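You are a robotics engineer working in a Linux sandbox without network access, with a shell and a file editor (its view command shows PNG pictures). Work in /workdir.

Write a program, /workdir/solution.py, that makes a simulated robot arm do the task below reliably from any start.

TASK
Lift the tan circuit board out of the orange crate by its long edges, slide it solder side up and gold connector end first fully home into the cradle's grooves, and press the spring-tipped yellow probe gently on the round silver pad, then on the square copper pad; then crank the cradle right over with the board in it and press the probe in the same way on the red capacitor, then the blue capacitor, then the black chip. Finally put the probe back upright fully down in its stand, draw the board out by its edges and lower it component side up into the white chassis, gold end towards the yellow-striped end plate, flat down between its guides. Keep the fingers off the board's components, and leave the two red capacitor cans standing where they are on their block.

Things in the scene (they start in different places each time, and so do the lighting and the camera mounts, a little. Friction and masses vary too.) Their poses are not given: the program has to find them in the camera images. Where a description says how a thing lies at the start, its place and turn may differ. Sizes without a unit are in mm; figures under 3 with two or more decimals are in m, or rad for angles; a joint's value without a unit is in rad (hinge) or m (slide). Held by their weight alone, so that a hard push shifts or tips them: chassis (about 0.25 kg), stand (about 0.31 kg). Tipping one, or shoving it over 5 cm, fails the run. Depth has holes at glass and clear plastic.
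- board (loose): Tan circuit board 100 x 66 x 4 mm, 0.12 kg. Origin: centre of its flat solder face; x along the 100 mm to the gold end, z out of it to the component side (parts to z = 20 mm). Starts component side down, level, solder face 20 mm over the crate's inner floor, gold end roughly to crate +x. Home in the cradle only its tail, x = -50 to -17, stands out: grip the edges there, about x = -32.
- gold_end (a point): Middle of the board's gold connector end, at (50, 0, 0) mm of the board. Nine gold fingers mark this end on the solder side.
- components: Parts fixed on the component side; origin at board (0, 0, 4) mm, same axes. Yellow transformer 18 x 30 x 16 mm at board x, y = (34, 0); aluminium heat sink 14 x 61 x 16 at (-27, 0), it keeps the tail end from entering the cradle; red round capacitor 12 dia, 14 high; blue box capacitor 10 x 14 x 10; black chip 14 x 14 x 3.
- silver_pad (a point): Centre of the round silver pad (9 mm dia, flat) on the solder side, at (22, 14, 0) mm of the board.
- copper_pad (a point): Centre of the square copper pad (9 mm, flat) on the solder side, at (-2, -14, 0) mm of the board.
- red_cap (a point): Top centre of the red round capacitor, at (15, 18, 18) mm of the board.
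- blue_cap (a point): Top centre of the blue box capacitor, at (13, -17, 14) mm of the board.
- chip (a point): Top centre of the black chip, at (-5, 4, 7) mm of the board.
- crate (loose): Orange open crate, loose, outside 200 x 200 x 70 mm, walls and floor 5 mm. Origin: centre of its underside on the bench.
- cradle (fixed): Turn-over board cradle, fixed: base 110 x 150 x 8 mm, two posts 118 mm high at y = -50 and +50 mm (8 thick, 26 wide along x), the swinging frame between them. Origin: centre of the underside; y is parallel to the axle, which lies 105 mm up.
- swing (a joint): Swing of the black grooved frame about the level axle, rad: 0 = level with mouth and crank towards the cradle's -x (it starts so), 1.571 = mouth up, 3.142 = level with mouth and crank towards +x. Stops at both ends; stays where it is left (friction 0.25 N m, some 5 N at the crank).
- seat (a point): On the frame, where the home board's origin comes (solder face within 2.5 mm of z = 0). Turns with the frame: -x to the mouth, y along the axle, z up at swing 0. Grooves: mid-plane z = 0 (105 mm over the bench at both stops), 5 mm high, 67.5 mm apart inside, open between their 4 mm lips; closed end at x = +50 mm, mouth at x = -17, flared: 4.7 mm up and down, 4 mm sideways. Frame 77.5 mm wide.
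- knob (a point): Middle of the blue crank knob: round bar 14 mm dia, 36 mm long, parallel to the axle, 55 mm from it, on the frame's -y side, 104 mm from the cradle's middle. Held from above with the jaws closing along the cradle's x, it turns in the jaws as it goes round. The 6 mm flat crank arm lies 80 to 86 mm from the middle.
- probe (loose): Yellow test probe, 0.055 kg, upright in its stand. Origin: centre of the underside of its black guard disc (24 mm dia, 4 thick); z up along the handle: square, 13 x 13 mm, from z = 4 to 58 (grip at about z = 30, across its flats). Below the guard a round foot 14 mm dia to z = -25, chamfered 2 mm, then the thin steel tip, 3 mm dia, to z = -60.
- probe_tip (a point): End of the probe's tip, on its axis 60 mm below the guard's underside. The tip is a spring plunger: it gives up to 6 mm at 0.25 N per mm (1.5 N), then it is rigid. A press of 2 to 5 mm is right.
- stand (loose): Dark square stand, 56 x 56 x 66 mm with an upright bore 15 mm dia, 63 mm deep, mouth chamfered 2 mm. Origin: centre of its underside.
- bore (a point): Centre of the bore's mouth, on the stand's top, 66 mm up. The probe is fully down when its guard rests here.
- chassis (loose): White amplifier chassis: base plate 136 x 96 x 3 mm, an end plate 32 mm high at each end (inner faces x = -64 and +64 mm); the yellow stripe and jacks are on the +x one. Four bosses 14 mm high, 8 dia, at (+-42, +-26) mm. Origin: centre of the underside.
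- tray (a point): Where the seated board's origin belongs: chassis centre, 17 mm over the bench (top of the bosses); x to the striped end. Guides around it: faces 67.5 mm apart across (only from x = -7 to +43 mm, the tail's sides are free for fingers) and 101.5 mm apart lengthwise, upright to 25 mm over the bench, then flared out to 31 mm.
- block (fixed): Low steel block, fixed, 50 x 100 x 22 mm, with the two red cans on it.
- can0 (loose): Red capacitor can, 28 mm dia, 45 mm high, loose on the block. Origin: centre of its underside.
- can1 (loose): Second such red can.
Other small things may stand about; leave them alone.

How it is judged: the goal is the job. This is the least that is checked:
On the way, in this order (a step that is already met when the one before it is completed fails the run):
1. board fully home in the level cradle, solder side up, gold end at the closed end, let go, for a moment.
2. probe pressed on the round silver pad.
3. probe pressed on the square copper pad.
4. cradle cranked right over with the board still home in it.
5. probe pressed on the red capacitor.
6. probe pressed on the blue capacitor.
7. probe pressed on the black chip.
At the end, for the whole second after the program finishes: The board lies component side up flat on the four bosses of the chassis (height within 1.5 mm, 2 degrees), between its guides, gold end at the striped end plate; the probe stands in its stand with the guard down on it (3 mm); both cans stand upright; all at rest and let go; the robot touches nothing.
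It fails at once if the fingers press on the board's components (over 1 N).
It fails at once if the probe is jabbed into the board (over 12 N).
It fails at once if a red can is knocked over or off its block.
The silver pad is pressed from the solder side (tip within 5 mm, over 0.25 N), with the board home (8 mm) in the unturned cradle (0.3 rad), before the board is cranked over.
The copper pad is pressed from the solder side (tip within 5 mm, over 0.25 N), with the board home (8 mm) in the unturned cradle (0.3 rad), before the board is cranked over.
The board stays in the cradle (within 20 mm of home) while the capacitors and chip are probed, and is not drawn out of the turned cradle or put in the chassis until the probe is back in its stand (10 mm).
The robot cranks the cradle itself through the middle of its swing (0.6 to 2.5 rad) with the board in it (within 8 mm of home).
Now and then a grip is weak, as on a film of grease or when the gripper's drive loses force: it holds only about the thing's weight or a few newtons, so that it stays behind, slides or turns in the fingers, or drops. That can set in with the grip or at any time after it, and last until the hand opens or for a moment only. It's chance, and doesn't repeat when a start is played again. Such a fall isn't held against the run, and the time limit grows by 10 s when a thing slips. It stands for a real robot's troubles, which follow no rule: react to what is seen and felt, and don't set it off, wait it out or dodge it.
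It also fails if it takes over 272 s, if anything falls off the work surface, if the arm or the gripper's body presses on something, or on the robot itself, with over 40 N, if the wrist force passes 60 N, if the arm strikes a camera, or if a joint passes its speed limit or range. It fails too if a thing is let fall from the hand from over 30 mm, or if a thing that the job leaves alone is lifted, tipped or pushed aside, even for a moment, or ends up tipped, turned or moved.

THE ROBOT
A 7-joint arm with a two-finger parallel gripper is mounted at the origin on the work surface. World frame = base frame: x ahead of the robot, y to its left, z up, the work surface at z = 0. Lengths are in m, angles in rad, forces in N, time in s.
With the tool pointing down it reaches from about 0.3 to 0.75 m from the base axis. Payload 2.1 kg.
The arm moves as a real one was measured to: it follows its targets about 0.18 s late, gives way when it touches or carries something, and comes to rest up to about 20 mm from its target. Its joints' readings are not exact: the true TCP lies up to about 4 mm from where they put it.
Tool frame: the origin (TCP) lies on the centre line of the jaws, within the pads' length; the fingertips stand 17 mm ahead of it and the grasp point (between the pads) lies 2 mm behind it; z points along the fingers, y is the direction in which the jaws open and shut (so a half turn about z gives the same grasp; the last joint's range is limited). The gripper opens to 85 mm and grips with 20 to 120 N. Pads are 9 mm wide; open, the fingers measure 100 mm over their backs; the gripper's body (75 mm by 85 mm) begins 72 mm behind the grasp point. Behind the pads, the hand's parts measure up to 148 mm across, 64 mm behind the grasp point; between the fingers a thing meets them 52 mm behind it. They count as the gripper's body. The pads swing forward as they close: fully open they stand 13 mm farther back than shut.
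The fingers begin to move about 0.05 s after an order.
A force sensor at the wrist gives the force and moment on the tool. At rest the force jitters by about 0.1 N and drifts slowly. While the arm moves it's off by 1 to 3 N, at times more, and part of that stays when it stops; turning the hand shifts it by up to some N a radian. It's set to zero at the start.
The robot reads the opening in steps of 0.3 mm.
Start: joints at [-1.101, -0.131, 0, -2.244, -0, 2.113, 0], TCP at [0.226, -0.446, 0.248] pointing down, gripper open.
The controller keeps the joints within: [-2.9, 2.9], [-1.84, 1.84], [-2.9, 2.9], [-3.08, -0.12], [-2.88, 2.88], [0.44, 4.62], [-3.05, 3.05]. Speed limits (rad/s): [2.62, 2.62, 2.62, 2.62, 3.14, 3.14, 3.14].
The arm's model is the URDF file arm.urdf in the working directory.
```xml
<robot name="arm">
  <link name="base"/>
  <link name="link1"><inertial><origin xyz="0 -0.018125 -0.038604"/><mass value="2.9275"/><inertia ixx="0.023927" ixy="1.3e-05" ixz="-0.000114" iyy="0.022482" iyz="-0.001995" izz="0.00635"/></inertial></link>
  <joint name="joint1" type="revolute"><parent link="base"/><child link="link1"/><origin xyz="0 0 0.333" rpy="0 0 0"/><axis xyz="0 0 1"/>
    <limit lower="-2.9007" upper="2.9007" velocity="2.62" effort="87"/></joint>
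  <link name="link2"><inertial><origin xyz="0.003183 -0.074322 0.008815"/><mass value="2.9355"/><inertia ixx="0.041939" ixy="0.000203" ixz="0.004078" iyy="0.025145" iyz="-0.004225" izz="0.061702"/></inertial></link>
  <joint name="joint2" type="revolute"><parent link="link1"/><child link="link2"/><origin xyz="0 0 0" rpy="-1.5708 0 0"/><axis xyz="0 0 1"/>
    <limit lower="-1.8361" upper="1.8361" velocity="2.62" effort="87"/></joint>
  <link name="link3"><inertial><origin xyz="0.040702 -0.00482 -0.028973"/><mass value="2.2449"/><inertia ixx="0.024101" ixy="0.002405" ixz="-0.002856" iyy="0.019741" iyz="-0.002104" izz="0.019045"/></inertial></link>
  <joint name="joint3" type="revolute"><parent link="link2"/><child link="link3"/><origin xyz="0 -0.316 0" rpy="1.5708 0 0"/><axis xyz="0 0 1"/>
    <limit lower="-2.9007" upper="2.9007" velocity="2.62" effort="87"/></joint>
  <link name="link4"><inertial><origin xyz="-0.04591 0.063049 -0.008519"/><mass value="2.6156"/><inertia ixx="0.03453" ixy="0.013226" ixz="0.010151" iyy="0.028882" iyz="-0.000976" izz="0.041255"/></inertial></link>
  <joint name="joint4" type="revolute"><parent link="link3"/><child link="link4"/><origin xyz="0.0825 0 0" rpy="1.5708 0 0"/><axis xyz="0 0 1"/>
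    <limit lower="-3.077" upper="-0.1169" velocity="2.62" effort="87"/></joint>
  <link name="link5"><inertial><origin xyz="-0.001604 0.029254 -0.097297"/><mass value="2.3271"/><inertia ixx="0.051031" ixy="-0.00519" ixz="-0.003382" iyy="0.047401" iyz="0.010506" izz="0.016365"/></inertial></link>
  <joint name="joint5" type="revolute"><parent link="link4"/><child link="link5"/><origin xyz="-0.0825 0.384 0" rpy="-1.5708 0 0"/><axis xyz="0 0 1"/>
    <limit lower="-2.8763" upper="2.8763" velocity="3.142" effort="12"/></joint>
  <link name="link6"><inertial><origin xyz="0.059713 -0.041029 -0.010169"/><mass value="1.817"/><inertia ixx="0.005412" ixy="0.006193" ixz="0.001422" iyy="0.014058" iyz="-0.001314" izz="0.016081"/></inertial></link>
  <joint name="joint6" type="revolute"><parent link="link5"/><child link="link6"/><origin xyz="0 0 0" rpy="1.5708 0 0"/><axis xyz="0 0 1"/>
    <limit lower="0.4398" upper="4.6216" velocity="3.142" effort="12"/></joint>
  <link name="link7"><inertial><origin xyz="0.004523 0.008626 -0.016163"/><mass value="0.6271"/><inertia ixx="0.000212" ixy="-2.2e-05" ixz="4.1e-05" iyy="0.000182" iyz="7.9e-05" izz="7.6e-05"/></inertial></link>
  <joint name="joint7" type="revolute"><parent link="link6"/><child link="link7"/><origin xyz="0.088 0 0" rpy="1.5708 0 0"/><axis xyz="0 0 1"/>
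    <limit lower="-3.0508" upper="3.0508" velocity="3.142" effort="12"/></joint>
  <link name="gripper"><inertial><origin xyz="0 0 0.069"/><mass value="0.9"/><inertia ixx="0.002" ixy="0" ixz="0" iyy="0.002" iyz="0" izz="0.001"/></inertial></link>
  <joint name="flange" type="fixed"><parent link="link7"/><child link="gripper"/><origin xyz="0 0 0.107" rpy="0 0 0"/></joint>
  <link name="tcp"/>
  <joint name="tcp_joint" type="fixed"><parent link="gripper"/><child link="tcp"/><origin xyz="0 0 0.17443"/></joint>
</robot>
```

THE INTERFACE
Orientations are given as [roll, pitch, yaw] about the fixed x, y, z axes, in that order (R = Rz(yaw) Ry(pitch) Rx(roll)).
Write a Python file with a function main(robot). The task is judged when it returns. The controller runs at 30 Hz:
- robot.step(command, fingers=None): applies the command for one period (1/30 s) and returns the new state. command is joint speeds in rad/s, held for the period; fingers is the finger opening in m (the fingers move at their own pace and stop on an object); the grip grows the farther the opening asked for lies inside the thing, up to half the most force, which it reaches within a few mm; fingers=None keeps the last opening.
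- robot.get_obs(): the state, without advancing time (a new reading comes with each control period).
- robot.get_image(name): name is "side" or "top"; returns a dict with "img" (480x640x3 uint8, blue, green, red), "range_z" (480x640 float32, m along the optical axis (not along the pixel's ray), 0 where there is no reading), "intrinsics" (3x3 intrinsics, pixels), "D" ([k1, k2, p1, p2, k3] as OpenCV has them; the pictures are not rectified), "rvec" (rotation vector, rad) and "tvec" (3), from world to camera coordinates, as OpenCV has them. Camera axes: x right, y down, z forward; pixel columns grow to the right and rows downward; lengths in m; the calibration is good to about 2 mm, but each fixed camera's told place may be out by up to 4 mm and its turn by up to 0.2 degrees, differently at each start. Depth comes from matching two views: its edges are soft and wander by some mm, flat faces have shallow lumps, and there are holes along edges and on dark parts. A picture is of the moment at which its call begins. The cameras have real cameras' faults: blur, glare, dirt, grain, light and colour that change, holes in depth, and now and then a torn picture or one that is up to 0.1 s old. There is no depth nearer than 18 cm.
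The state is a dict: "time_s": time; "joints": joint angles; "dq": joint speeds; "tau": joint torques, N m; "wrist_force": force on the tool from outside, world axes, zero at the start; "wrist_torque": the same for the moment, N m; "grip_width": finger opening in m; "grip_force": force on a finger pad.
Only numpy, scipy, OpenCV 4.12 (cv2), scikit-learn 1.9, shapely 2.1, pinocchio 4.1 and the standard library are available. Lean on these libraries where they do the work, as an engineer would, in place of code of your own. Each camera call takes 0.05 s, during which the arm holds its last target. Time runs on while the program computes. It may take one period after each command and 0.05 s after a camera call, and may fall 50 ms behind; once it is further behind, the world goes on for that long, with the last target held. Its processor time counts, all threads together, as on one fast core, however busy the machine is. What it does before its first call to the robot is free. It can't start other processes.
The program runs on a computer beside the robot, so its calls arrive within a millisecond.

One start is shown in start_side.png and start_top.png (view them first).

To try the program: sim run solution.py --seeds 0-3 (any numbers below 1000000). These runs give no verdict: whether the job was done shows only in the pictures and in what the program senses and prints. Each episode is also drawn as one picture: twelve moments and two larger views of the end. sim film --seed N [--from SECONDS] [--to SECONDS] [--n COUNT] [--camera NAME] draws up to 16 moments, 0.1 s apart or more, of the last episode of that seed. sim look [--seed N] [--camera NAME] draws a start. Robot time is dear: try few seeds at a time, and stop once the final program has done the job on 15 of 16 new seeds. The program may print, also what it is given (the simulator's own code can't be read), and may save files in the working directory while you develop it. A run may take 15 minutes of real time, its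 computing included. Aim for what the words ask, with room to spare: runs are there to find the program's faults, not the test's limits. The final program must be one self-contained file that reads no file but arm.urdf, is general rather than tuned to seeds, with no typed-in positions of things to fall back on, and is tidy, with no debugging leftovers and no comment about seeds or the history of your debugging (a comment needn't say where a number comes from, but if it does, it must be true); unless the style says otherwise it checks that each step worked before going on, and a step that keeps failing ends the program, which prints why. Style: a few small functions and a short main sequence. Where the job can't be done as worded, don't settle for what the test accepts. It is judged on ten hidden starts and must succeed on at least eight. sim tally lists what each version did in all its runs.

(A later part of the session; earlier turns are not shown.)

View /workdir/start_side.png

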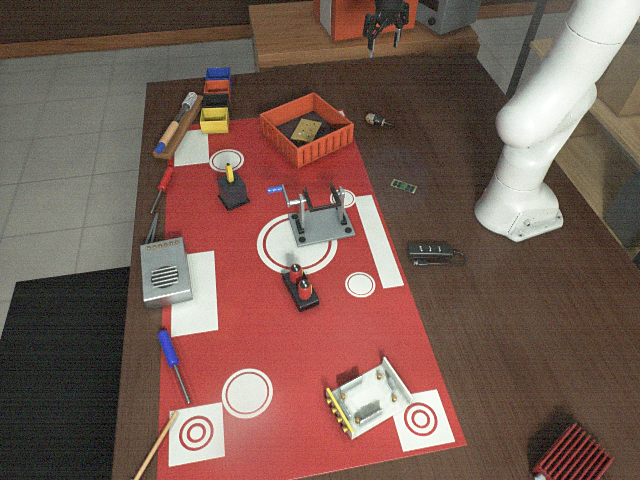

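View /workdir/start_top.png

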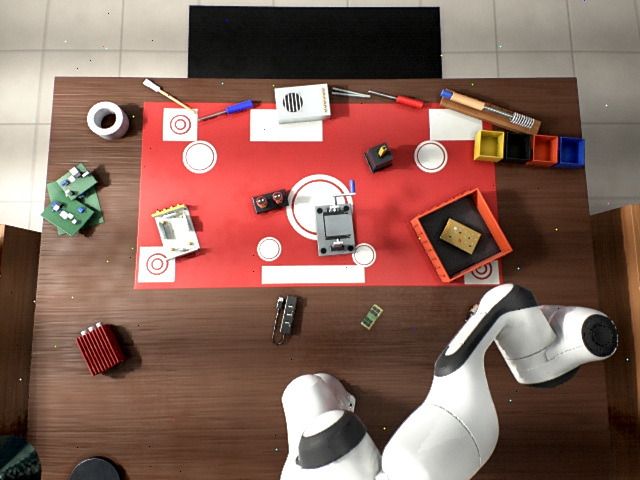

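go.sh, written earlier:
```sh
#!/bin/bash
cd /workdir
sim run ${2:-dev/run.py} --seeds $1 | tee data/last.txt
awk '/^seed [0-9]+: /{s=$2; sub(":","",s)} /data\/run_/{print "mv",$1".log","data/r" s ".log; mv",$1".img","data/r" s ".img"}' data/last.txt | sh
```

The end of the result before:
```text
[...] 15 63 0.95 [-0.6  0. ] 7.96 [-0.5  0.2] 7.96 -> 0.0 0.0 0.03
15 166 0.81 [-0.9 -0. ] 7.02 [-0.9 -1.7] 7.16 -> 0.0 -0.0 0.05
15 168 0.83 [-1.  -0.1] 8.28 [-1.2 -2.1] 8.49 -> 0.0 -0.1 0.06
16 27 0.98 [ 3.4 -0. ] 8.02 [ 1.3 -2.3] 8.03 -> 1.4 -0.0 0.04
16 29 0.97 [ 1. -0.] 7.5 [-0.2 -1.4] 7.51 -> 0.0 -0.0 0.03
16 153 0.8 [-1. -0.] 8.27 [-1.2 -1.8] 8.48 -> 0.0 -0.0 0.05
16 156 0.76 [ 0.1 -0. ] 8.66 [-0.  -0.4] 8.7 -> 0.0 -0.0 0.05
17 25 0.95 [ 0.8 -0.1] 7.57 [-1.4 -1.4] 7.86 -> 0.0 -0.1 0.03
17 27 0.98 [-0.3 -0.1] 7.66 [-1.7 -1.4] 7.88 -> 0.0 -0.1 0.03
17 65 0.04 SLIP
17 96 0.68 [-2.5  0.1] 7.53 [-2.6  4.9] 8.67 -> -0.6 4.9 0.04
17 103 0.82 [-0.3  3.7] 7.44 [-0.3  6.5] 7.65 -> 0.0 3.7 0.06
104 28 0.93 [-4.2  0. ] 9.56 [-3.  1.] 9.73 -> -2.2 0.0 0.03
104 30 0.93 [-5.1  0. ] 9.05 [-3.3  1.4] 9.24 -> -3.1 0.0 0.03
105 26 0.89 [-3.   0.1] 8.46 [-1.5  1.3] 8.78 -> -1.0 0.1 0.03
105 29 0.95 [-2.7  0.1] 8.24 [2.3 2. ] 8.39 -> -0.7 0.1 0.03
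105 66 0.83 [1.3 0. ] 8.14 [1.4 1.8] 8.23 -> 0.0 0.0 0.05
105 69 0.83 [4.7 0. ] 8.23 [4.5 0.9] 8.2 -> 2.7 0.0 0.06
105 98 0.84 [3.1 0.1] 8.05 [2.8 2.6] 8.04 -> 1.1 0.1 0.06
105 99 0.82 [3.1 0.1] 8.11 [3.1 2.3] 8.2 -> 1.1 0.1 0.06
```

```bash
cd /workdir && cat > /tmp/e.py <<'E'
import sys,re; sys.path.insert(0,'dev'); from ed import Ed
e=Ed()
e.rep('''        spread = np.array([0.003, 0.05 if any(tilts) else 0.001, 0.002, 0.001])
        x = fit(lambda x: [(view, parts, hand @ slid(*x))], [*rough, 0], spread)
''','''        x = fit(lambda x: [(view, parts, hand @ slid(*x))], [*rough, 0], np.array([0.003, 0.05, 0.002, 0.001]))
''')
e.rep(" and abs(tilted[1]) > 0.06 else level"," else level")
e.rep("2 * MM, 2 * MM), tilt)","2 * MM, 2 * MM), tilt if abs(tilt) > 0.06 else 0.0)")
e.save()
E
python /tmp/e.py; OMP_NUM_THREADS=1 python dev/t6.py 110 6 7 8 9 12 13 14 15 16 17 104 105 | awk '{print}' | cut -c1-90
```

```text
110 28 0.04 SLIP
110 61 0.92 [4.2 1.1] 9.11 [4.4 1.2] 9.11 -> 2.2 0.0 0.05
6 26 0.96 [-1.8  1.1] 8.3 [-1.5  1.2] 8.31 -> 0.0 0.0 0.03
6 128 0.83 [2.3 1.7] 6.34 [2.3 1.7] 6.34 -> 0.3 0.0 0.06
7 27 0.98 [ 1.8 -1.2] 8.11 [ 1.8 -1.2] 8.11 -> 0.0 0.0 0.03
7 138 0.81 [ 2.2 -0.6] 9.17 [ 2.2 -0.6] 9.17 -> 0.2 0.0 0.04
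8 27 0.96 [ 0.4 -1. ] 8.35 [ 0.4 -1. ] 8.35 -> 0.0 0.0 0.03
8 130 0.83 [-0.9 -2.2] 9.19 [-0.9 -2.2] 9.19 -> 0.0 0.0 0.05
8 187 0.55 [-2.1 -3.7] 6.56 [-12.7  -5. ] 6.62 -> -0.1 -3.7 0.05
9 31 0.97 [0.7 1.2] 8.26 [1.1 1.3] 8.27 -> 0.0 0.0 0.03
9 135 0.65 [-2.3  0.4] 8.58 [-2.3  0.4] 8.58 -> -0.3 0.0 0.04
12 26 0.98 [ 0.4 -2.3] 8.2 [ 0.3 -2.3] 8.19 -> 0.0 0.0 0.04
12 28 0.99 [-0.1 -1.6] 8.03 [-0.4 -1.6] 8.04 -> 0.0 0.0 0.03
12 130 0.79 [-1.2 -1.6] 8.5 [-1.2 -1.7] 8.48 -> 0.0 0.0 0.05
12 132 0.77 [ 0.2 -1.3] 8.0 [ 0.2 -1.3] 8.0 -> 0.0 0.0 0.04
13 29 0.98 [0.5 1.4] 8.68 [0.8 1.5] 8.67 -> 0.0 0.0 0.04
13 32 0.99 [1.9 1.5] 7.6 [1.9 1.5] 7.6 -> 0.0 0.0 0.03
13 135 0.64 [-1.1 -0.7] 7.31 [-1.1 -0.7] 7.31 -> 0.0 0.0 0.04
13 137 0.74 [ 0.  -0.1] 8.14 [ 0.  -0.1] 8.14 -> 0.0 0.0 0.04
14 27 0.98 [-3.2  2. ] 9.41 [-2.9  2.2] 9.41 -> -1.2 0.0 0.04
14 29 0.98 [1.1 1.6] 8.86 [1.2 1.6] 8.87 -> 0.0 0.0 0.03
14 132 0.74 [-0.4 -1. ] 8.48 [-0.4 -1. ] 8.48 -> 0.0 0.0 0.05
14 135 0.76 [0.2 0. ] 9.17 [0.2 0. ] 9.17 -> 0.0 0.0 0.04
15 26 0.95 [-1.2 -0.5] 8.39 [-1.2 -0.5] 8.39 -> 0.0 0.0 0.03
15 28 0.9 [ 5.8 -2.5] 6.97 [-1.7 -9.1] 8.24 SLIP
15 61 0.93 [ 0.4 -0.4] 8.08 [ 0.4 -0.4] 8.07 -> 0.0 0.0 0.03
15 63 0.95 [-0.5  0.2] 7.96 [-0.5  0.2] 7.96 -> 0.0 0.0 0.03
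15 166 0.81 [-0.9 -1.7] 7.16 [-0.9 -1.7] 7.16 -> 0.0 0.0 0.05
15 168 0.83 [-1.2 -2.1] 8.48 [-1.2 -2.1] 8.49 -> 0.0 0.0 0.05
16 27 0.98 [ 1.7 -2.2] 8.03 [ 1.3 -2.3] 8.03 -> 0.0 0.0 0.04
16 29 0.97 [-0.1 -1.2] 7.52 [-0.2 -1.4] 7.51 -> 0.0 0.0 0.03
16 153 0.8 [-1.1 -1.7] 8.49 [-1.2 -1.8] 8.48 -> 0.0 0.0 0.05
16 156 0.76 [-0.  -0.4] 8.7 [-0.  -0.4] 8.7 -> 0.0 0.0 0.04
17 25 0.95 [-0.9 -1.4] 7.87 [-1.4 -1.4] 7.86 -> 0.0 0.0 0.03
17 27 0.98 [-1.7 -1.4] 7.88 [-1.7 -1.4] 7.88 -> 0.0 0.0 0.03
17 65 0.04 SLIP
17 96 0.68 [-2.8  4.7] 8.67 [-2.6  4.9] 8.67 -> -0.8 4.7 0.04
17 103 0.82 [-0.3  6.5] 7.64 [-0.3  6.5] 7.65 -> 0.0 6.5 0.06
104 28 0.93 [-3.  1.] 9.73 [-3.  1.] 9.73 -> -1.0 0.0 0.03
104 30 0.93 [-3.8  1.3] 9.27 [-3.3  1.4] 9.24 -> -1.8 0.0 0.03
105 26 0.89 [-1.5  1.3] 8.78 [-1.5  1.3] 8.78 -> 0.0 0.0 0.03
105 29 0.95 [1.5 1.9] 8.38 [2.3 2. ] 8.39 -> 0.0 0.0 0.03
105 66 0.83 [1.3 1.3] 8.23 [1.4 1.8] 8.23 -> 0.0 0.0 0.05
105 69 0.83 [4.6 0.8] 8.21 [4.5 0.9] 8.2 -> 2.6 0.0 0.06
105 98 0.84 [2.7 2.5] 8.05 [2.8 2.6] 8.04 -> 0.7 0.0 0.05
105 99 0.82 [3.  2.4] 8.19 [3.1 2.3] 8.2 -> 1.0 0.0 0.05
```

```bash
cd /workdir && sed -i 's/abs(tilt) > 0.14:/abs(tilt) > 0.17:/' solution.py && dev/go.sh 110 dev/f5.py | cut -c1-150;  OMP_NUM_THREADS=1 python dev/t6.py 110; python - <<'E'
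import sys; sys.path.insert(0,'/workdir/dev'); import os; os.chdir('/workdir')
from ih import *
L,_=pickle.load(open('data/r110.log','rb')); V,sc=looks(110); T=sc.seat()
K=L[(L[:,3]<.14)&(L[:,0]>60)]
for r in K[::8]: print('%.1f'%r[0],apply(inv(T),r[1:4])*1e3,r[9:12]@T[:3,:3],'%.1f %.0f'%(r[15]*1e3,r[16]))
E
```

```text
seed 110: ran (73.14 s, 4.19 s of it while the program computed)
  peaks (forces smoothed over 0.04 s; joint_speed as a share of its limit): {'wrist_N': 8.42, 'joint_speed': 0.78}
  printed:
      23.1 fault armed carry_board
      27.8 Again: the board moved in the fingers
      36.7 fault off
    [404. 389.  25.] [ 180.    0. -101.]
      71.7 Pushed the board home
    WEAK 23.8-33.7 force 3.0
    data/run_2730212
seed 110 drawn, picture: /workdir/pics/film_78_110.png
1 run
110 28 0.06 SLIP
110 61 0.92 [4.1 1.1] 9.15 [4.3 1.3] 9.14 -> 2.1 0.0 0.05
110 64 0.98 [2.6 1.6] 8.29 [3.1 1.7] 8.3 -> 0.6 0.0 0.03
64.6 [-105.3    0.7  -33.5] [-1.6 -2.3  2.4] 62.1 65
64.9 [-104.8    0.7  -29. ] [-1.7 -2.   0.6] 62.1 65
65.1 [-104.9   -0.3  -18. ] [-2.1 -2.   0.7] 62.1 65
65.4 [-104.9   -0.3   -2. ] [-1.6 -2.   1.8] 62.1 65
65.7 [-104.7    0.7   -3.9] [-1.5 -2.2  0.5] 62.1 65
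65.9 [-104.7    0.3   -2.8] [-1.7 -2.1  1.3] 62.1 65
66.2 [-103.8    0.2   -2.8] [-2.1 -1.6  1.6] 62.1 65
66.5 [-96.9  -0.1  -2.8] [-1.7 -2.2  1.5] 62.1 65
66.7 [-92.6  -0.4  -2.6] [-1.9 -2.1  1.3] 62.1 65
67.0 [-87.6  -0.2  -2.8] [-2.3 -2.3  0.9] 62.1 65
67.3 [-82.1   0.2  -3.2] [-2.  -2.4  0.8] 62.1 65
67.5 [-77.1   0.3  -2.8] [-2.8 -2.9  0.9] 62.1 65
67.8 [-71.9   0.4  -2.7] [-3.  -2.4  1.2] 62.1 65
68.1 [-66.4   0.5  -2.6] [-3.5 -2.1  0.8] 62.1 65
68.3 [-61.3   0.7  -2.5] [-2.6 -2.1  0.9] 62.1 65
68.6 [-55.8   0.9  -2.5] [-3.6 -2.8  1. ] 62.1 65
68.9 [-50.7   1.   -2.5] [-4.  -2.9  1.5] 62.1 65
69.1 [-46.    0.9  -2.4] [-5.1 -3.3  1.2] 62.1 65
69.4 [-39.8   0.9  -2.5] [-5.7 -2.9  1.3] 62.1 65
69.7 [-35.2   0.9  -2.5] [-4.9 -3.6  0.7] 62.1 65
69.9 [-31.6   0.9  -2.5] [-8.2 -4.4  0.8] 62.1 65
70.2 [-32.    0.6  -1.4] [-2.1 -2.5  1. ] 67.2 0
70.5 [-31.1   1.7  -3.9] [-1.9 -2.  -0.2] 78.0 0
70.7 [-31.1   1.6  -4.3] [-1.4 -2.   0.3] 78.0 0
71.0 [-31.3   0.8 -29.1] [-1.8 -1.7  1. ] 78.0 0
```

```bash
cd /workdir && sed -i 's/distance + 20 \* MM, 0.02, 6.0, give=0.002)/distance + 20 * MM, 0.02, 8.0, give=0.002)/' solution.py && awk 'length>120' solution.py; sim run solution.py --seeds 112-115 | cut -c1-170
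```

```text
seed 112: ran (148.96 s, 1.31 s of it while the program computed)
  peaks (forces smoothed over 0.04 s; joint_speed as a share of its limit): {'wrist_N': 13.08, 'joint_speed': 0.58}
  printed:
    Pushed the board home
    Pressed the silver pad with 0.9 N
    Pressed the copper pad with 0.9 N
    Cranked the cradle over
    Pressed the red capacitor with 0.9 N
    Pressed the blue capacitor with 0.6 N
    Pressed the chip with 0.7 N
    Done: the board is tested and lies in the chassis
seed 113: ran (156.97 s, 1.32 s of it while the program computed)
  peaks (forces smoothed over 0.04 s; joint_speed as a share of its limit): {'wrist_N': 16.17, 'joint_speed': 0.64}
  printed:
    Pushed the board home
    Pressed the silver pad with 0.7 N
    Pressed the copper pad with 0.8 N
    Cranked the cradle over
    Pressed the red capacitor with 0.9 N
    Pressed the blue capacitor with 0.5 N
    Pressed the chip with 1.1 N
    Done: the board is tested and lies in the chassis
seed 114: ran (152.49 s, 1.31 s of it while the program computed)
  peaks (forces smoothed over 0.04 s; joint_speed as a share of its limit): {'wrist_N': 15.75, 'joint_speed': 0.64}
  printed:
    Pushed the board home
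    Pressed the silver pad with 0.7 N
    Pressed the copper pad with 0.9 N
    Cranked the cradle over
    Pressed the red capacitor with 1.0 N
    Pressed the blue capacitor with 0.9 N
    Pressed the chip with 1.1 N
    Done: the board is tested and lies in the chassis
seed 115: ran (153.82 s, 1.27 s of it while the program computed)
  peaks (forces smoothed over 0.04 s; joint_speed as a share of its limit): {'wrist_N': 16.33, 'joint_speed': 0.64}
  printed:
    Pushed the board home
    Pressed the silver pad with 0.7 N
    Pressed the copper pad with 1.0 N
    Cranked the cradle over
    Pressed the red capacitor with 0.7 N
    Pressed the blue capacitor with 1.1 N
    Pressed the chip with 0.9 N
    Done: the board is tested and lies in the chassis
seed 112 drawn, picture: /workdir/pics/film_82_112.png
seed 113 drawn, picture: /workdir/pics/film_82_113.png
seed 114 drawn, picture: /workdir/pics/film_82_114.png
seed 115 drawn, picture: /workdir/pics/film_82_115.png
4 run
```

```bash
cd /workdir && sim run solution.py --seeds 116-119 | cut -c1-170
```

```text
seed 116: ran (139.86 s, 1.34 s of it while the program computed)
  peaks (forces smoothed over 0.04 s; joint_speed as a share of its limit): {'wrist_N': 12.68, 'joint_speed': 0.62}
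  printed:
    Pushed the board home
    Again: the grip is weak
    Pressed the silver pad with 0.9 N
    Pressed the copper pad with 0.8 N
    Cranked the cradle over
    Pressed the red capacitor with 0.6 N
    Pressed the blue capacitor with 0.9 N
    Pressed the chip with 1.1 N
    Again: the grip is weak
    Stopped: [ 0.5   0.05  0.22  3.14 -0.    3.07] is out of the arm's reach
seed 117: ran (31.03 s, 1.4 s of it while the program computed)
  peaks (forces smoothed over 0.04 s; joint_speed as a share of its limit): {'wrist_N': 10.94, 'joint_speed': 0.52}
  printed:
    Stopped: the hand met an obstacle at [ 0.562 -0.149  0.129]
seed 118: ran (166.39 s, 1.29 s of it while the program computed)
  peaks (forces smoothed over 0.04 s; joint_speed as a share of its limit): {'wrist_N': 16.21, 'joint_speed': 0.53}
  printed:
    Pushed the board home
    Pressed the silver pad with 0.7 N
    Pressed the copper pad with 0.8 N
    Cranked the cradle over
    Again: the grip gave way as the probe was lifted
    Pressed the red capacitor with 1.1 N
    Pressed the blue capacitor with 0.8 N
    Pressed the chip with 0.8 N
    Done: the board is tested and lies in the chassis
seed 119: ran (154.45 s, 1.3 s of it while the program computed)
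  peaks (forces smoothed over 0.04 s; joint_speed as a share of its limit): {'wrist_N': 16.0, 'joint_speed': 0.63}
  printed:
    Pushed the board home
    Pressed the silver pad with 0.4 N
    Pressed the copper pad with 1.1 N
    Cranked the cradle over
    Pressed the red capacitor with 0.7 N
    Pressed the blue capacitor with 0.9 N
    Pressed the chip with 0.7 N
    Done: the board is tested and lies in the chassis
seed 116 drawn, picture: /workdir/pics/film_86_116.png
seed 117 drawn, picture: /workdir/pics/film_86_117.png
seed 118 drawn, picture: /workdir/pics/film_86_118.png
seed 119 drawn, picture: /workdir/pics/film_86_119.png
4 run
```

View /workdir/pics/film_86_117.png

View /workdir/pics/film_86_116.png

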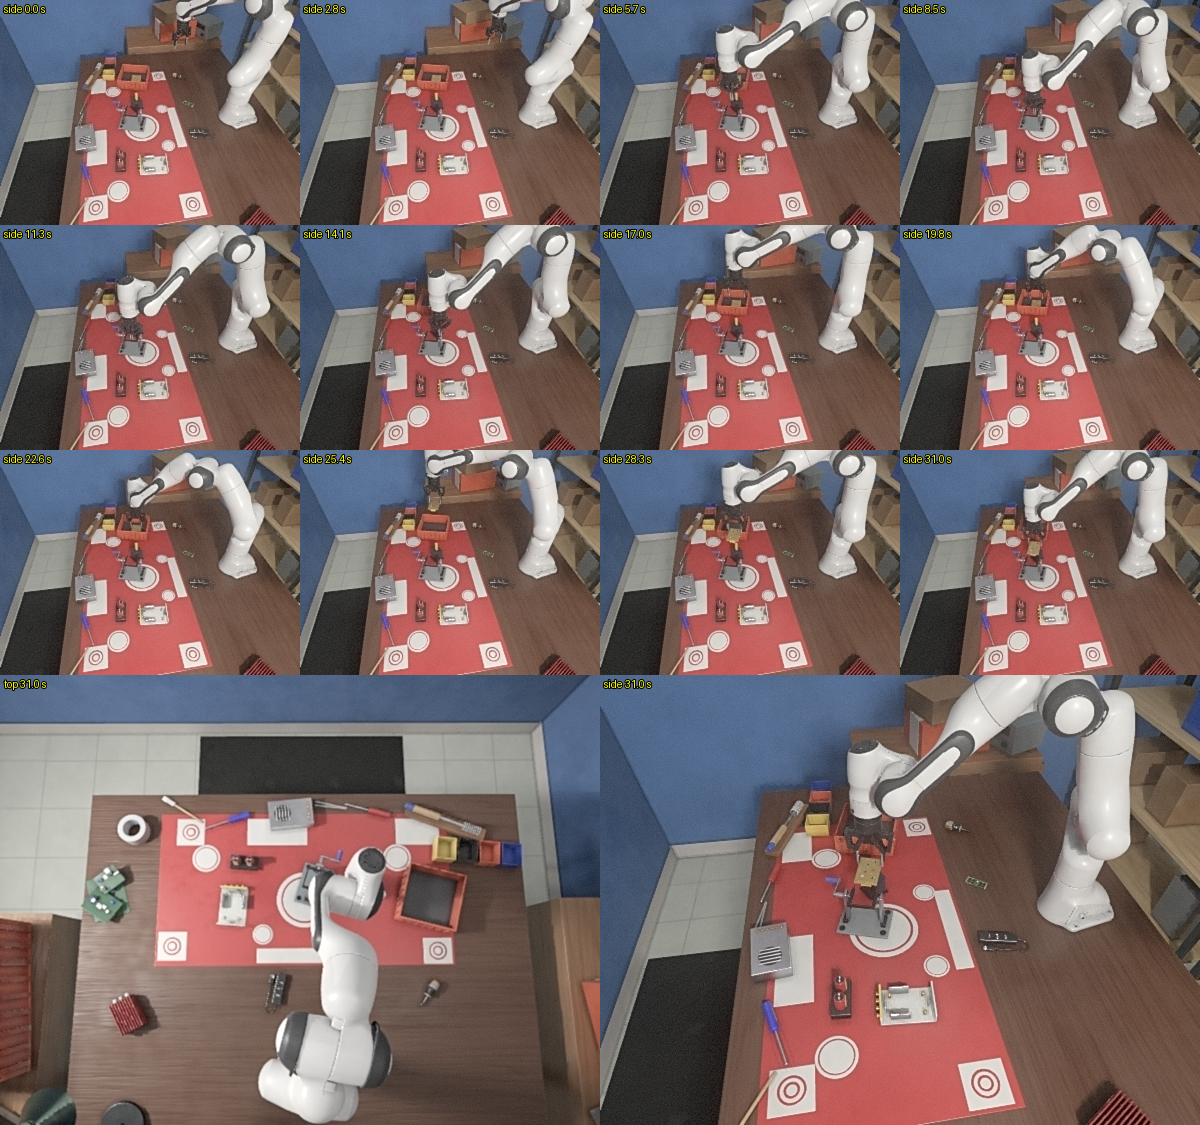

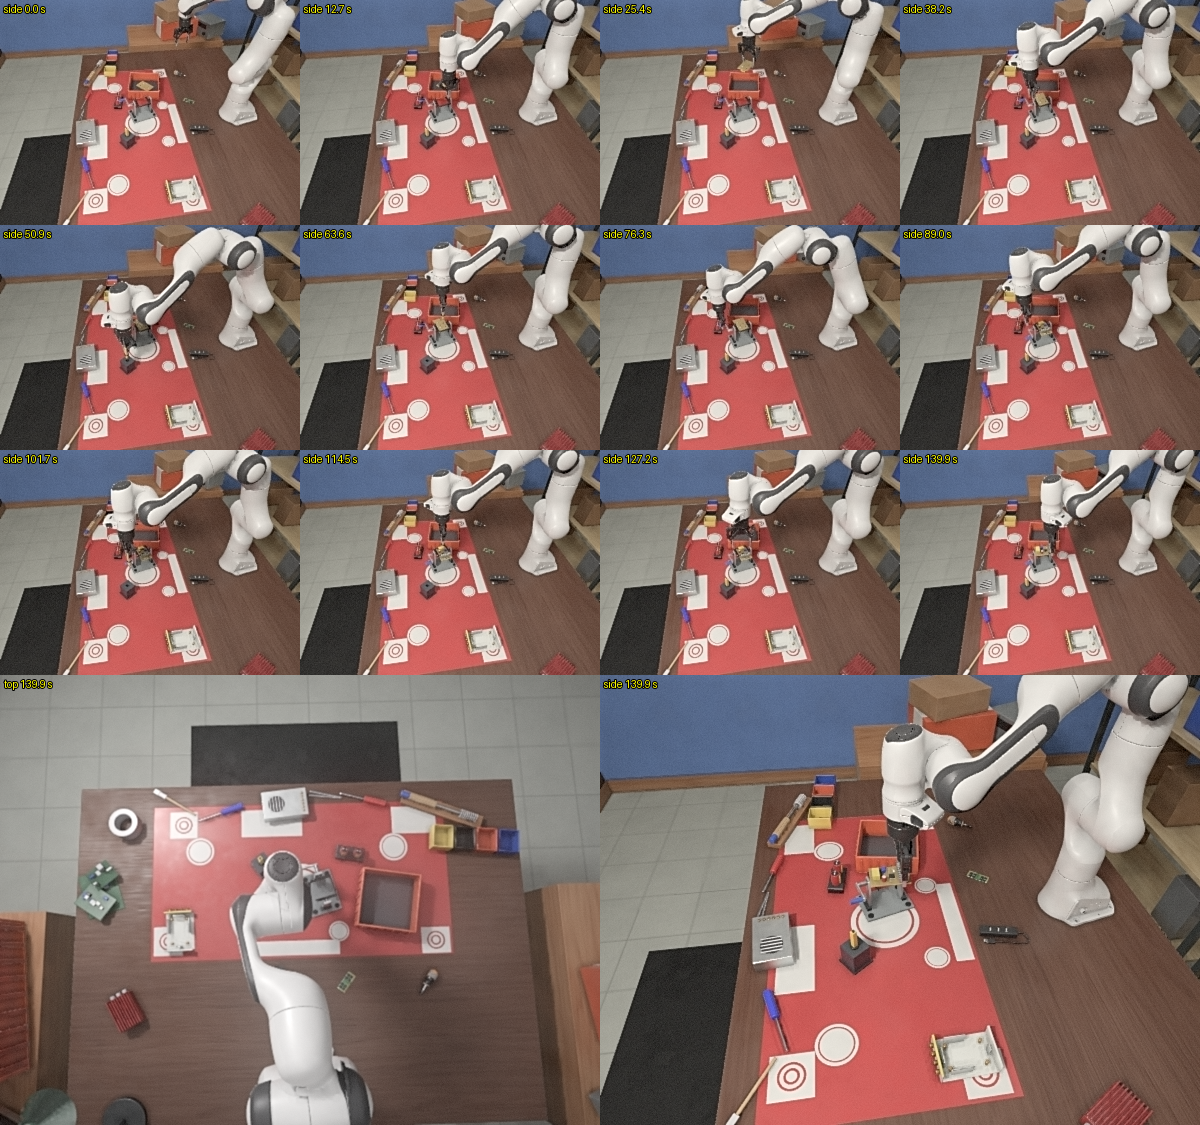

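```bash
cd /workdir && cat > dev/cap2.py <<'E'
import sys; sys.dont_write_bytecode=True; sys.path.insert(0,'/workdir')
import solution as S, numpy as np
def main(robot):
    arm=S.Arm(robot); arm.park(); sc=S.Scene(robot); T=S.inv(sc.cradle)@sc.stand
    print('stand',np.round(T[:2,3]*1e3),round(np.degrees(S.heading(T))%90))
E
sim run dev/cap2.py --seeds 117 | grep stand; cat > dev/t5.py <<'E'
import sys; sys.path.insert(0,'dev'); from sc import *
from solution import *
o=[]
for i in range(32):
    sc=S.Scene(R(i)); T=inv(sc.cradle)@sc.stand; p=T[:2,3]*1e3
    q=(inv(sc.cradle)@sc.crate)[:2,3]*1e3
    o.append((round(np.hypot(*p)),i,p.round().tolist(),round(np.hypot(*q))))
for r in sorted(o): print(r)
E
OMP_NUM_THREADS=1 python dev/t5.py
```

```text
    stand [-134.   -1.] 45
(155, 25, [-108.0, -112.0], 252)
(156, 5, [-152.0, -36.0], 418)
(164, 1, [124.0, -108.0], 272)
(164, 30, [-143.0, -80.0], 249)
(171, 10, [122.0, -120.0], 389)
(172, 13, [-145.0, -92.0], 471)
(173, 9, [109.0, -135.0], 267)
(175, 21, [-76.0, -158.0], 301)
(185, 12, [-147.0, -112.0], 218)
(187, 16, [-172.0, -74.0], 275)
(189, 6, [189.0, 11.0], 322)
(195, 11, [189.0, -49.0], 417)
(212, 15, [194.0, -87.0], 407)
(215, 2, [210.0, -46.0], 273)
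(220, 17, [-185.0, -119.0], 374)
(223, 31, [131.0, -180.0], 224)
(247, 14, [-237.0, -68.0], 344)
(248, 19, [232.0, -89.0], 426)
(259, 22, [193.0, -173.0], 220)
(261, 4, [237.0, -111.0], 277)
(264, 20, [-200.0, -173.0], 287)
(280, 26, [178.0, -216.0], 459)
(295, 0, [-292.0, 46.0], 335)
(301, 27, [-278.0, -116.0], 239)
(333, 28, [-292.0, -161.0], 432)
(336, 24, [-335.0, 14.0], 304)
(337, 23, [335.0, -33.0], 320)
(341, 18, [231.0, -250.0], 450)
(346, 29, [261.0, -228.0], 410)
(379, 8, [-310.0, -218.0], 259)
(381, 7, [-269.0, -270.0], 334)
(392, 3, [-345.0, -186.0], 264)
```

```bash
cd /workdir && cp solution.py dev/solution_v2.py && cat > /tmp/e.py <<'E'
import sys,re; sys.path.insert(0,'dev'); from ed import Ed
e=Ed()
e.rep('''    def effort(hand):
        here, there = wrist_turn(hand), wrist_turn(target @ inv(board) @ hand)
        return abs(here - there) + 10 * (max(abs(here), abs(there)) > 2.6)
''','''    def effort(hand):
        return max(abs(wrist_turn(hand)), abs(wrist_turn(target @ inv(board) @ hand)))
''')
e.rep('''    arm.over(moved(hand, arm.goal[:3] - hand[:3, 3]))
''','''    turned = moved(hand, arm.goal[:3] - hand[:3, 3])
    too_far = wrist_turn(turned) - np.clip(wrist_turn(turned), -WRIST_RANGE, WRIST_RANGE)
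    arm.over(pose(*as_goal(turned) - [0, 0, 0, 0, 0, too_far]))
''')
e.rep("TRAVEL_Z = 0.225\n","TRAVEL_Z, WRIST_RANGE = 0.225, 2.6\n")
e.rep('''KNOB_DEPTH = 3  # of the TCP below the knob, which rolls towards the fingertips on its way up
''','''KNOB_DEPTH = 3  # of the TCP below the knob, which rolls towards the fingertips on its way up
MOUTH_RAISED = 0.47  # swing at which a board in front of the mouth clears the probe in its stand
''')
e.rep('''def turn_knob(arm, scene, stop):
    """Take the knob round to a stop, holding it lightly so that it turns in the jaws."""''','''def turn_knob(arm, scene, goal):
    """Take the knob round, holding it lightly so that it turns in the jaws."""''')
e.rep("(stop - start + 0.2 * np.sign(stop - start))","(goal - start + 0.2 * np.sign(goal - start))")
e.rep("1 + 1.5 * abs(stop - start)","1.5 + 1.35 * abs(goal - start)")
e.between('def knob_at_stop','# ---------------------------------------------------------------- board','''def feel_swing(arm, scene, near, force):
    """The frame's angle, from the height at which the shut fingers meet the knob; infinite if they miss it."""
    above = moved(knob_grip(scene, near), (45 + FINGERTIP) * MM * UP)
    arm.over(above, max(above[2, 3], (AXLE + CRANK + 15 + FINGERTIP) * MM))
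    arm.opening = 0.0
    arm.wait(0.2)
    arm.go(above)
    met = arm.feel(-UP, 52 * MM, 0.015, force, give=0.002)
    arm.rise()
    if met is None:
        return np.inf
    slope = np.arcsin(np.clip((met[2] / MM - FINGERTIP - KNOB_RADIUS - AXLE) / CRANK, -1, 1))
    return slope if near < np.pi / 2 else np.pi - slope


def crank(arm, scene, goal):
    """Crank the frame to an angle. At a stop the knob is pushed down on it; elsewhere it is only touched."""
    at_stop = goal in (0, np.pi)
    force, tolerance = (8.0, 0.035) if at_stop else (2.5, 0.09)
    if abs(scene.swing - goal) < tolerance:
        return
    for _ in range(TRIES):
        turn_knob(arm, scene, goal)
        swing = feel_swing(arm, scene, goal, force)
        if abs(swing - goal) < tolerance:
            scene.swing = goal if at_stop else swing
            print(f"Cranked the frame to {swing:.2f} rad")
            return
        print("Again: the frame has not followed the hand")
        arm.park()
        scene.find_swing()
    raise Failed("the cradle does not turn")


def clear_mouth(arm, scene):
    """Raise the frame's mouth if the probe stands where the board has to pass."""
    x, y, _ = apply(inv(scene.cradle), scene.stand[:3, 3]) / MM
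    unturned = scene.swing < np.pi / 2
    if 0 < (-x if unturned else x) < 156 and abs(y) < 57:
        carried = inv(scene.seat()) @ scene.board if scene.in_grooves() else None
        crank(arm, scene, MOUTH_RAISED if unturned else np.pi - MOUTH_RAISED)
        if carried is not None:
            scene.board = scene.seat() @ carried


''')
e.rep("AXLE, CRANK, KNOB_Y = 105, 55, -104","AXLE, CRANK, KNOB_Y, KNOB_RADIUS = 105, 55, -104, 7")
e.rep("drum(-CRANK, AXLE, 7, KNOB_Y","drum(-CRANK, AXLE, KNOB_RADIUS, KNOB_Y")
e.rep('''    face_up(arm, scene, solder_up(scene.seat()))
''','''    face_up(arm, scene, solder_up(scene.seat()))
    clear_mouth(arm, scene)
''')
e.between('def turn_over','def draw_out','''def present(arm, scene, stop):
    """End with the board home in the cradle and the cradle at the given stop."""
    load(arm, scene)
    crank(arm, scene, stop)
    scene.check_home()


''')
e.rep('''    grip_board(arm, scene.board, scene.tray())
    inside''','''    clear_mouth(arm, scene)
    grip_board(arm, scene.board, scene.tray())
    inside''')
e.rep("def handle_board(arm, scene, step):","def handle_board(arm, scene, step, *arguments):")
e.rep("return step(arm, scene)","return step(arm, scene, *arguments)")
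e.rep("handle_board(arm, scene, load)","handle_board(arm, scene, present, 0.0)")
e.rep("handle_board(arm, scene, turn_over)","handle_board(arm, scene, present, np.pi)")
e.save()
E
python /tmp/e.py; cat > dev/f7.py <<'E'
import sys; sys.dont_write_bytecode=True; sys.path.insert(0,'/workdir/dev')
import run; S=run.S
S.probe=lambda *a:None
_f=S.feel_swing
def f(*a): r=_f(*a); S.print('swing',r); return r
S.feel_swing=f
_c=S.clear_mouth
def c(arm,sc):
    keep=sc.stand; sc.stand=sc.cradle@S.pose(-.13 if sc.swing<1.5 else .13); _c(arm,sc); sc.stand=keep
S.clear_mouth=c
main=run.main
E
dev/go.sh 117 dev/f7.py | cut -c1-200
```

```text
seed 117: ran (117.12 s, 1.43 s of it while the program computed)
  peaks (forces smoothed over 0.04 s; joint_speed as a share of its limit): {'wrist_N': 14.01, 'joint_speed': 0.64}
  printed:
      29.1 swing 0.3939255749737947
      29.1 Cranked the frame to 0.39 rad
      49.4 Pushed the board home
      62.9 swing 0.0061241169724135375
      62.9 Cranked the frame to 0.01 rad
      78.7 swing 3.1336231786492528
      78.7 Cranked the frame to 3.13 rad
      90.4 swing 2.7315797230900425
      90.4 Cranked the frame to 2.73 rad
     115.4 Done: the board is tested and lies in the chassis
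    data/run_2580926
seed 117 drawn, picture: /workdir/pics/film_88_117.png
1 run
```

View /workdir/pics/film_88_117.png

```bash
cd /workdir && python - <<'E'
import sys; sys.path.insert(0,'/workdir/dev')
from ih import *
L,_=pickle.load(open('data/r117.log','rb')); V,sc=looks(117)
for sw,a,b in((.394,41,49),(2.7316,95,101)):
    sc.swing=sw; T=sc.seat(); K=L[(L[:,0]>a)&(L[:,0]<b)]
    for r in K[::9]: print('%.1f'%r[0],apply(inv(T),r[1:4])*1e3,r[9:12]@T[:3,:3],'%.1f %.0f'%(r[15]*1e3,r[16]))
for v in V:
    if v.l['by']=='check_home': sc.swing=.394 if v.l['t']<55 else 0 if v.l['t']<70 else np.pi; print(v.l['t'],sc.short_of_home(v))
E
```

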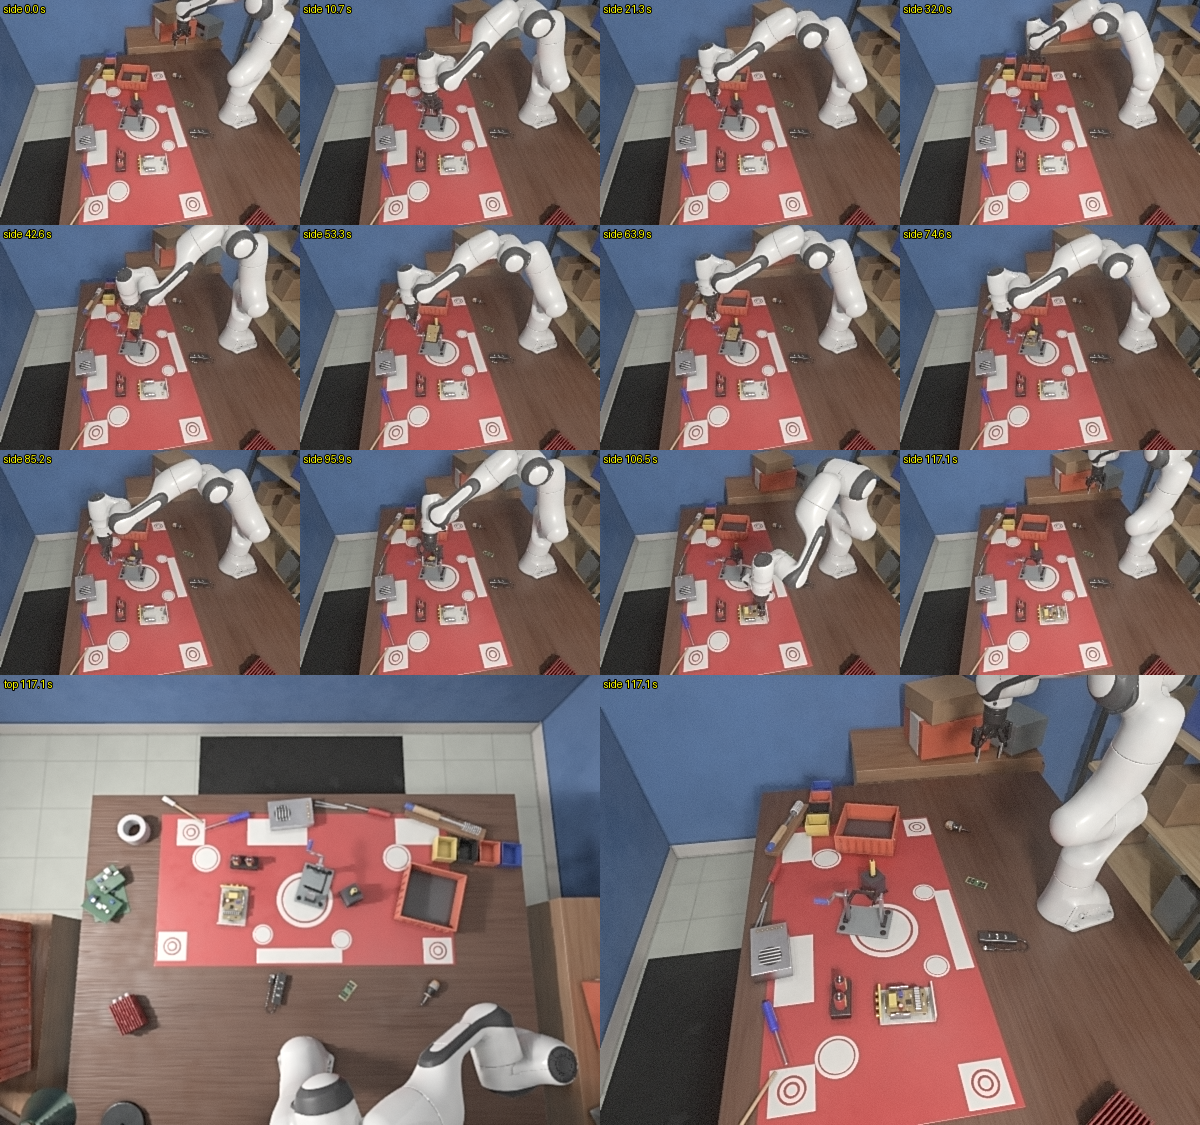

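```text
41.0 [-133.6   -0.2  -65.9] [-2.2 -2.8  0.5] 62.1 65
41.5 [-131.9   -0.3  -66.8] [-2.1 -2.8  0.8] 62.1 65
41.8 [-125.    -0.8  -53.1] [-2.5 -3.  -0.4] 62.1 65
42.1 [-113.7   -0.6  -27. ] [-2.2 -3.2  1.4] 62.1 65
42.4 [-114.    -0.   -26.5] [-2.5 -3.   0.1] 62.1 65
42.7 [-106.4   -0.7   -6.7] [-2.6 -2.9  0.6] 62.1 65
43.0 [-105.1    0.3   -2.9] [-2.4 -2.9  1. ] 62.1 65
43.3 [-105.3    0.3   -2.8] [-1.7 -3.3  0.3] 62.1 65
43.6 [-105.2    0.2   -2.4] [-1.9 -3.1  0.1] 62.1 65
43.9 [-100.    -0.6   -2.2] [-2.1 -3.1  0.7] 62.1 65
44.2 [-94.1  -0.   -2.3] [-2.3 -2.5  0.5] 62.1 65
44.5 [-88.5   0.4  -2.6] [-2.1 -2.4  0.5] 62.1 65
44.8 [-83.3   0.4  -3.1] [-2.2 -2.5  0.1] 62.1 65
45.1 [-76.    0.3  -2.5] [-2.3 -3.2 -0.3] 62.1 65
45.4 [-71.1   0.8  -2.6] [-2.1 -3.3  0.1] 62.1 65
45.7 [-64.1   0.4  -2.5] [-2.5 -2.6 -0.2] 62.1 65
46.0 [-58.    0.2  -2.5] [-2.3 -2.5 -0.3] 62.1 65
46.3 [-51.9   0.1  -2.5] [-2.9 -3.2 -0.1] 62.1 65
46.6 [-45.9   0.   -2.5] [-2.1 -2.7  0. ] 62.1 65
46.9 [-40.1   0.   -2.4] [-2.2 -2.9 -0.1] 62.1 65
47.2 [-34.    0.1  -2.3] [-2.2 -2.1  0.2] 62.1 65
47.5 [-31.4  -0.2  -2. ] [-5.5 -3.6 -0.1] 62.1 65
47.8 [-30.9  -0.3  -1.7] [-10.5  -4.1  -0.5] 62.1 65
48.1 [-31.7   0.4  -1.6] [-2.6 -3.4 -1.1] 70.2 0
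48.4 [-31.6   0.6  -3.1] [-2.4 -2.7 -1. ] 78.0 0
48.7 [-35.8   0.5 -10.6] [-3.3 -2.6  0.2] 78.0 0
49.0 [-54.9   0.9 -54.6] [-2.7 -3.  -0.3] 78.0 0
95.0 [-33.1   0.1   4.7] [ 2.4 -2.9 -1.3] 78.0 0
95.3 [-33.1   0.1   4.7] [ 2.5 -2.8 -0.5] 75.1 0
95.6 [-33.1   0.1   4.7] [ 2.6 -3.2 -0.4] 67.5 0
95.9 [-33.2   0.2   5.8] [ 2.7 -4.5  1.5] 61.8 64
96.2 [-33.2   0.2   5.8] [ 2.6 -4.1  1.5] 61.8 65
96.5 [-34.9   0.1   5.8] [ 3.1 -2.9 -0.5] 61.8 65
96.8 [-43.4   0.3   5.3] [ 4.4 -3.8  0.2] 61.8 65
97.1 [-53.2   0.2   4.6] [ 3.6 -2.9 -0.3] 61.8 65
97.4 [-53.2   0.2   4.7] [ 3.4 -2.9 -0.9] 61.8 65
97.7 [-60.7   0.4   4.3] [ 3.6 -3.5 -0.4] 61.8 65
98.0 [-70.    0.4   4.8] [ 3.1 -4.3 -0.9] 61.8 65
98.3 [-78.7   0.4   4.5] [ 3.2 -2.9 -0.6] 61.8 65
98.6 [-87.5   0.5   4.7] [ 3.6 -3.7 -1.4] 61.8 65
98.9 [-97.9   1.8   5.5] [ 3.  -2.3 -1.3] 61.8 65
99.2 [-105.9    1.8    4.6] [ 2.8 -2.5 -2.3] 61.8 65
99.5 [-106.1    1.8    4.8] [ 3.6 -2.7 -2.3] 61.8 65
99.8 [-116.3    1.8   27.6] [ 3.6 -3.6 -2.1] 61.8 65
100.1 [-130.9    1.5   62.8] [ 3.3 -2.7 -0.9] 61.8 65
100.4 [-132.4    1.    66.4] [ 3.1 -3.2 -2.1] 61.8 65
100.7 [-133.6    1.3   67.9] [ 2.9 -2.2 -2. ] 61.8 65
49.4083 0.0003605401824099236
62.8583 0.0005667915455989312
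78.7417 0.0010977174037150083
```

```bash
cd /workdir && sed -i 's/(goal - start + 0.2 \* np.sign(goal - start))/(goal - start + 0.26 * np.sign(goal - start))/' solution.py && awk 'length>120' solution.py; sim run solution.py --seeds 116-117 | cut -c1-170
```

```text
seed 116: ran (153.46 s, 1.32 s of it while the program computed)
  peaks (forces smoothed over 0.04 s; joint_speed as a share of its limit): {'wrist_N': 13.0, 'joint_speed': 0.62}
  printed:
    Pushed the board home
    Pressed the silver pad with 0.6 N
    Pressed the copper pad with 0.9 N
    Cranked the frame to 3.14 rad
    Pressed the red capacitor with 0.5 N
    Pressed the blue capacitor with 0.9 N
    Pressed the chip with 0.8 N
    Done: the board is tested and lies in the chassis
seed 117: ran (175.6 s, 1.37 s of it while the program computed)
  peaks (forces smoothed over 0.04 s; joint_speed as a share of its limit): {'wrist_N': 14.39, 'joint_speed': 0.64}
  printed:
    Cranked the frame to 0.45 rad
    Pushed the board home
    Cranked the frame to 0.01 rad
    Pressed the silver pad with 1.2 N
    Pressed the copper pad with 1.0 N
    Cranked the frame to 3.13 rad
    Pressed the red capacitor with 0.8 N
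    Pressed the blue capacitor with 0.8 N
    Pressed the chip with 0.7 N
    Done: the board is tested and lies in the chassis
seed 116 drawn, picture: /workdir/pics/film_90_116.png
seed 117 drawn, picture: /workdir/pics/film_90_117.png
2 run
```

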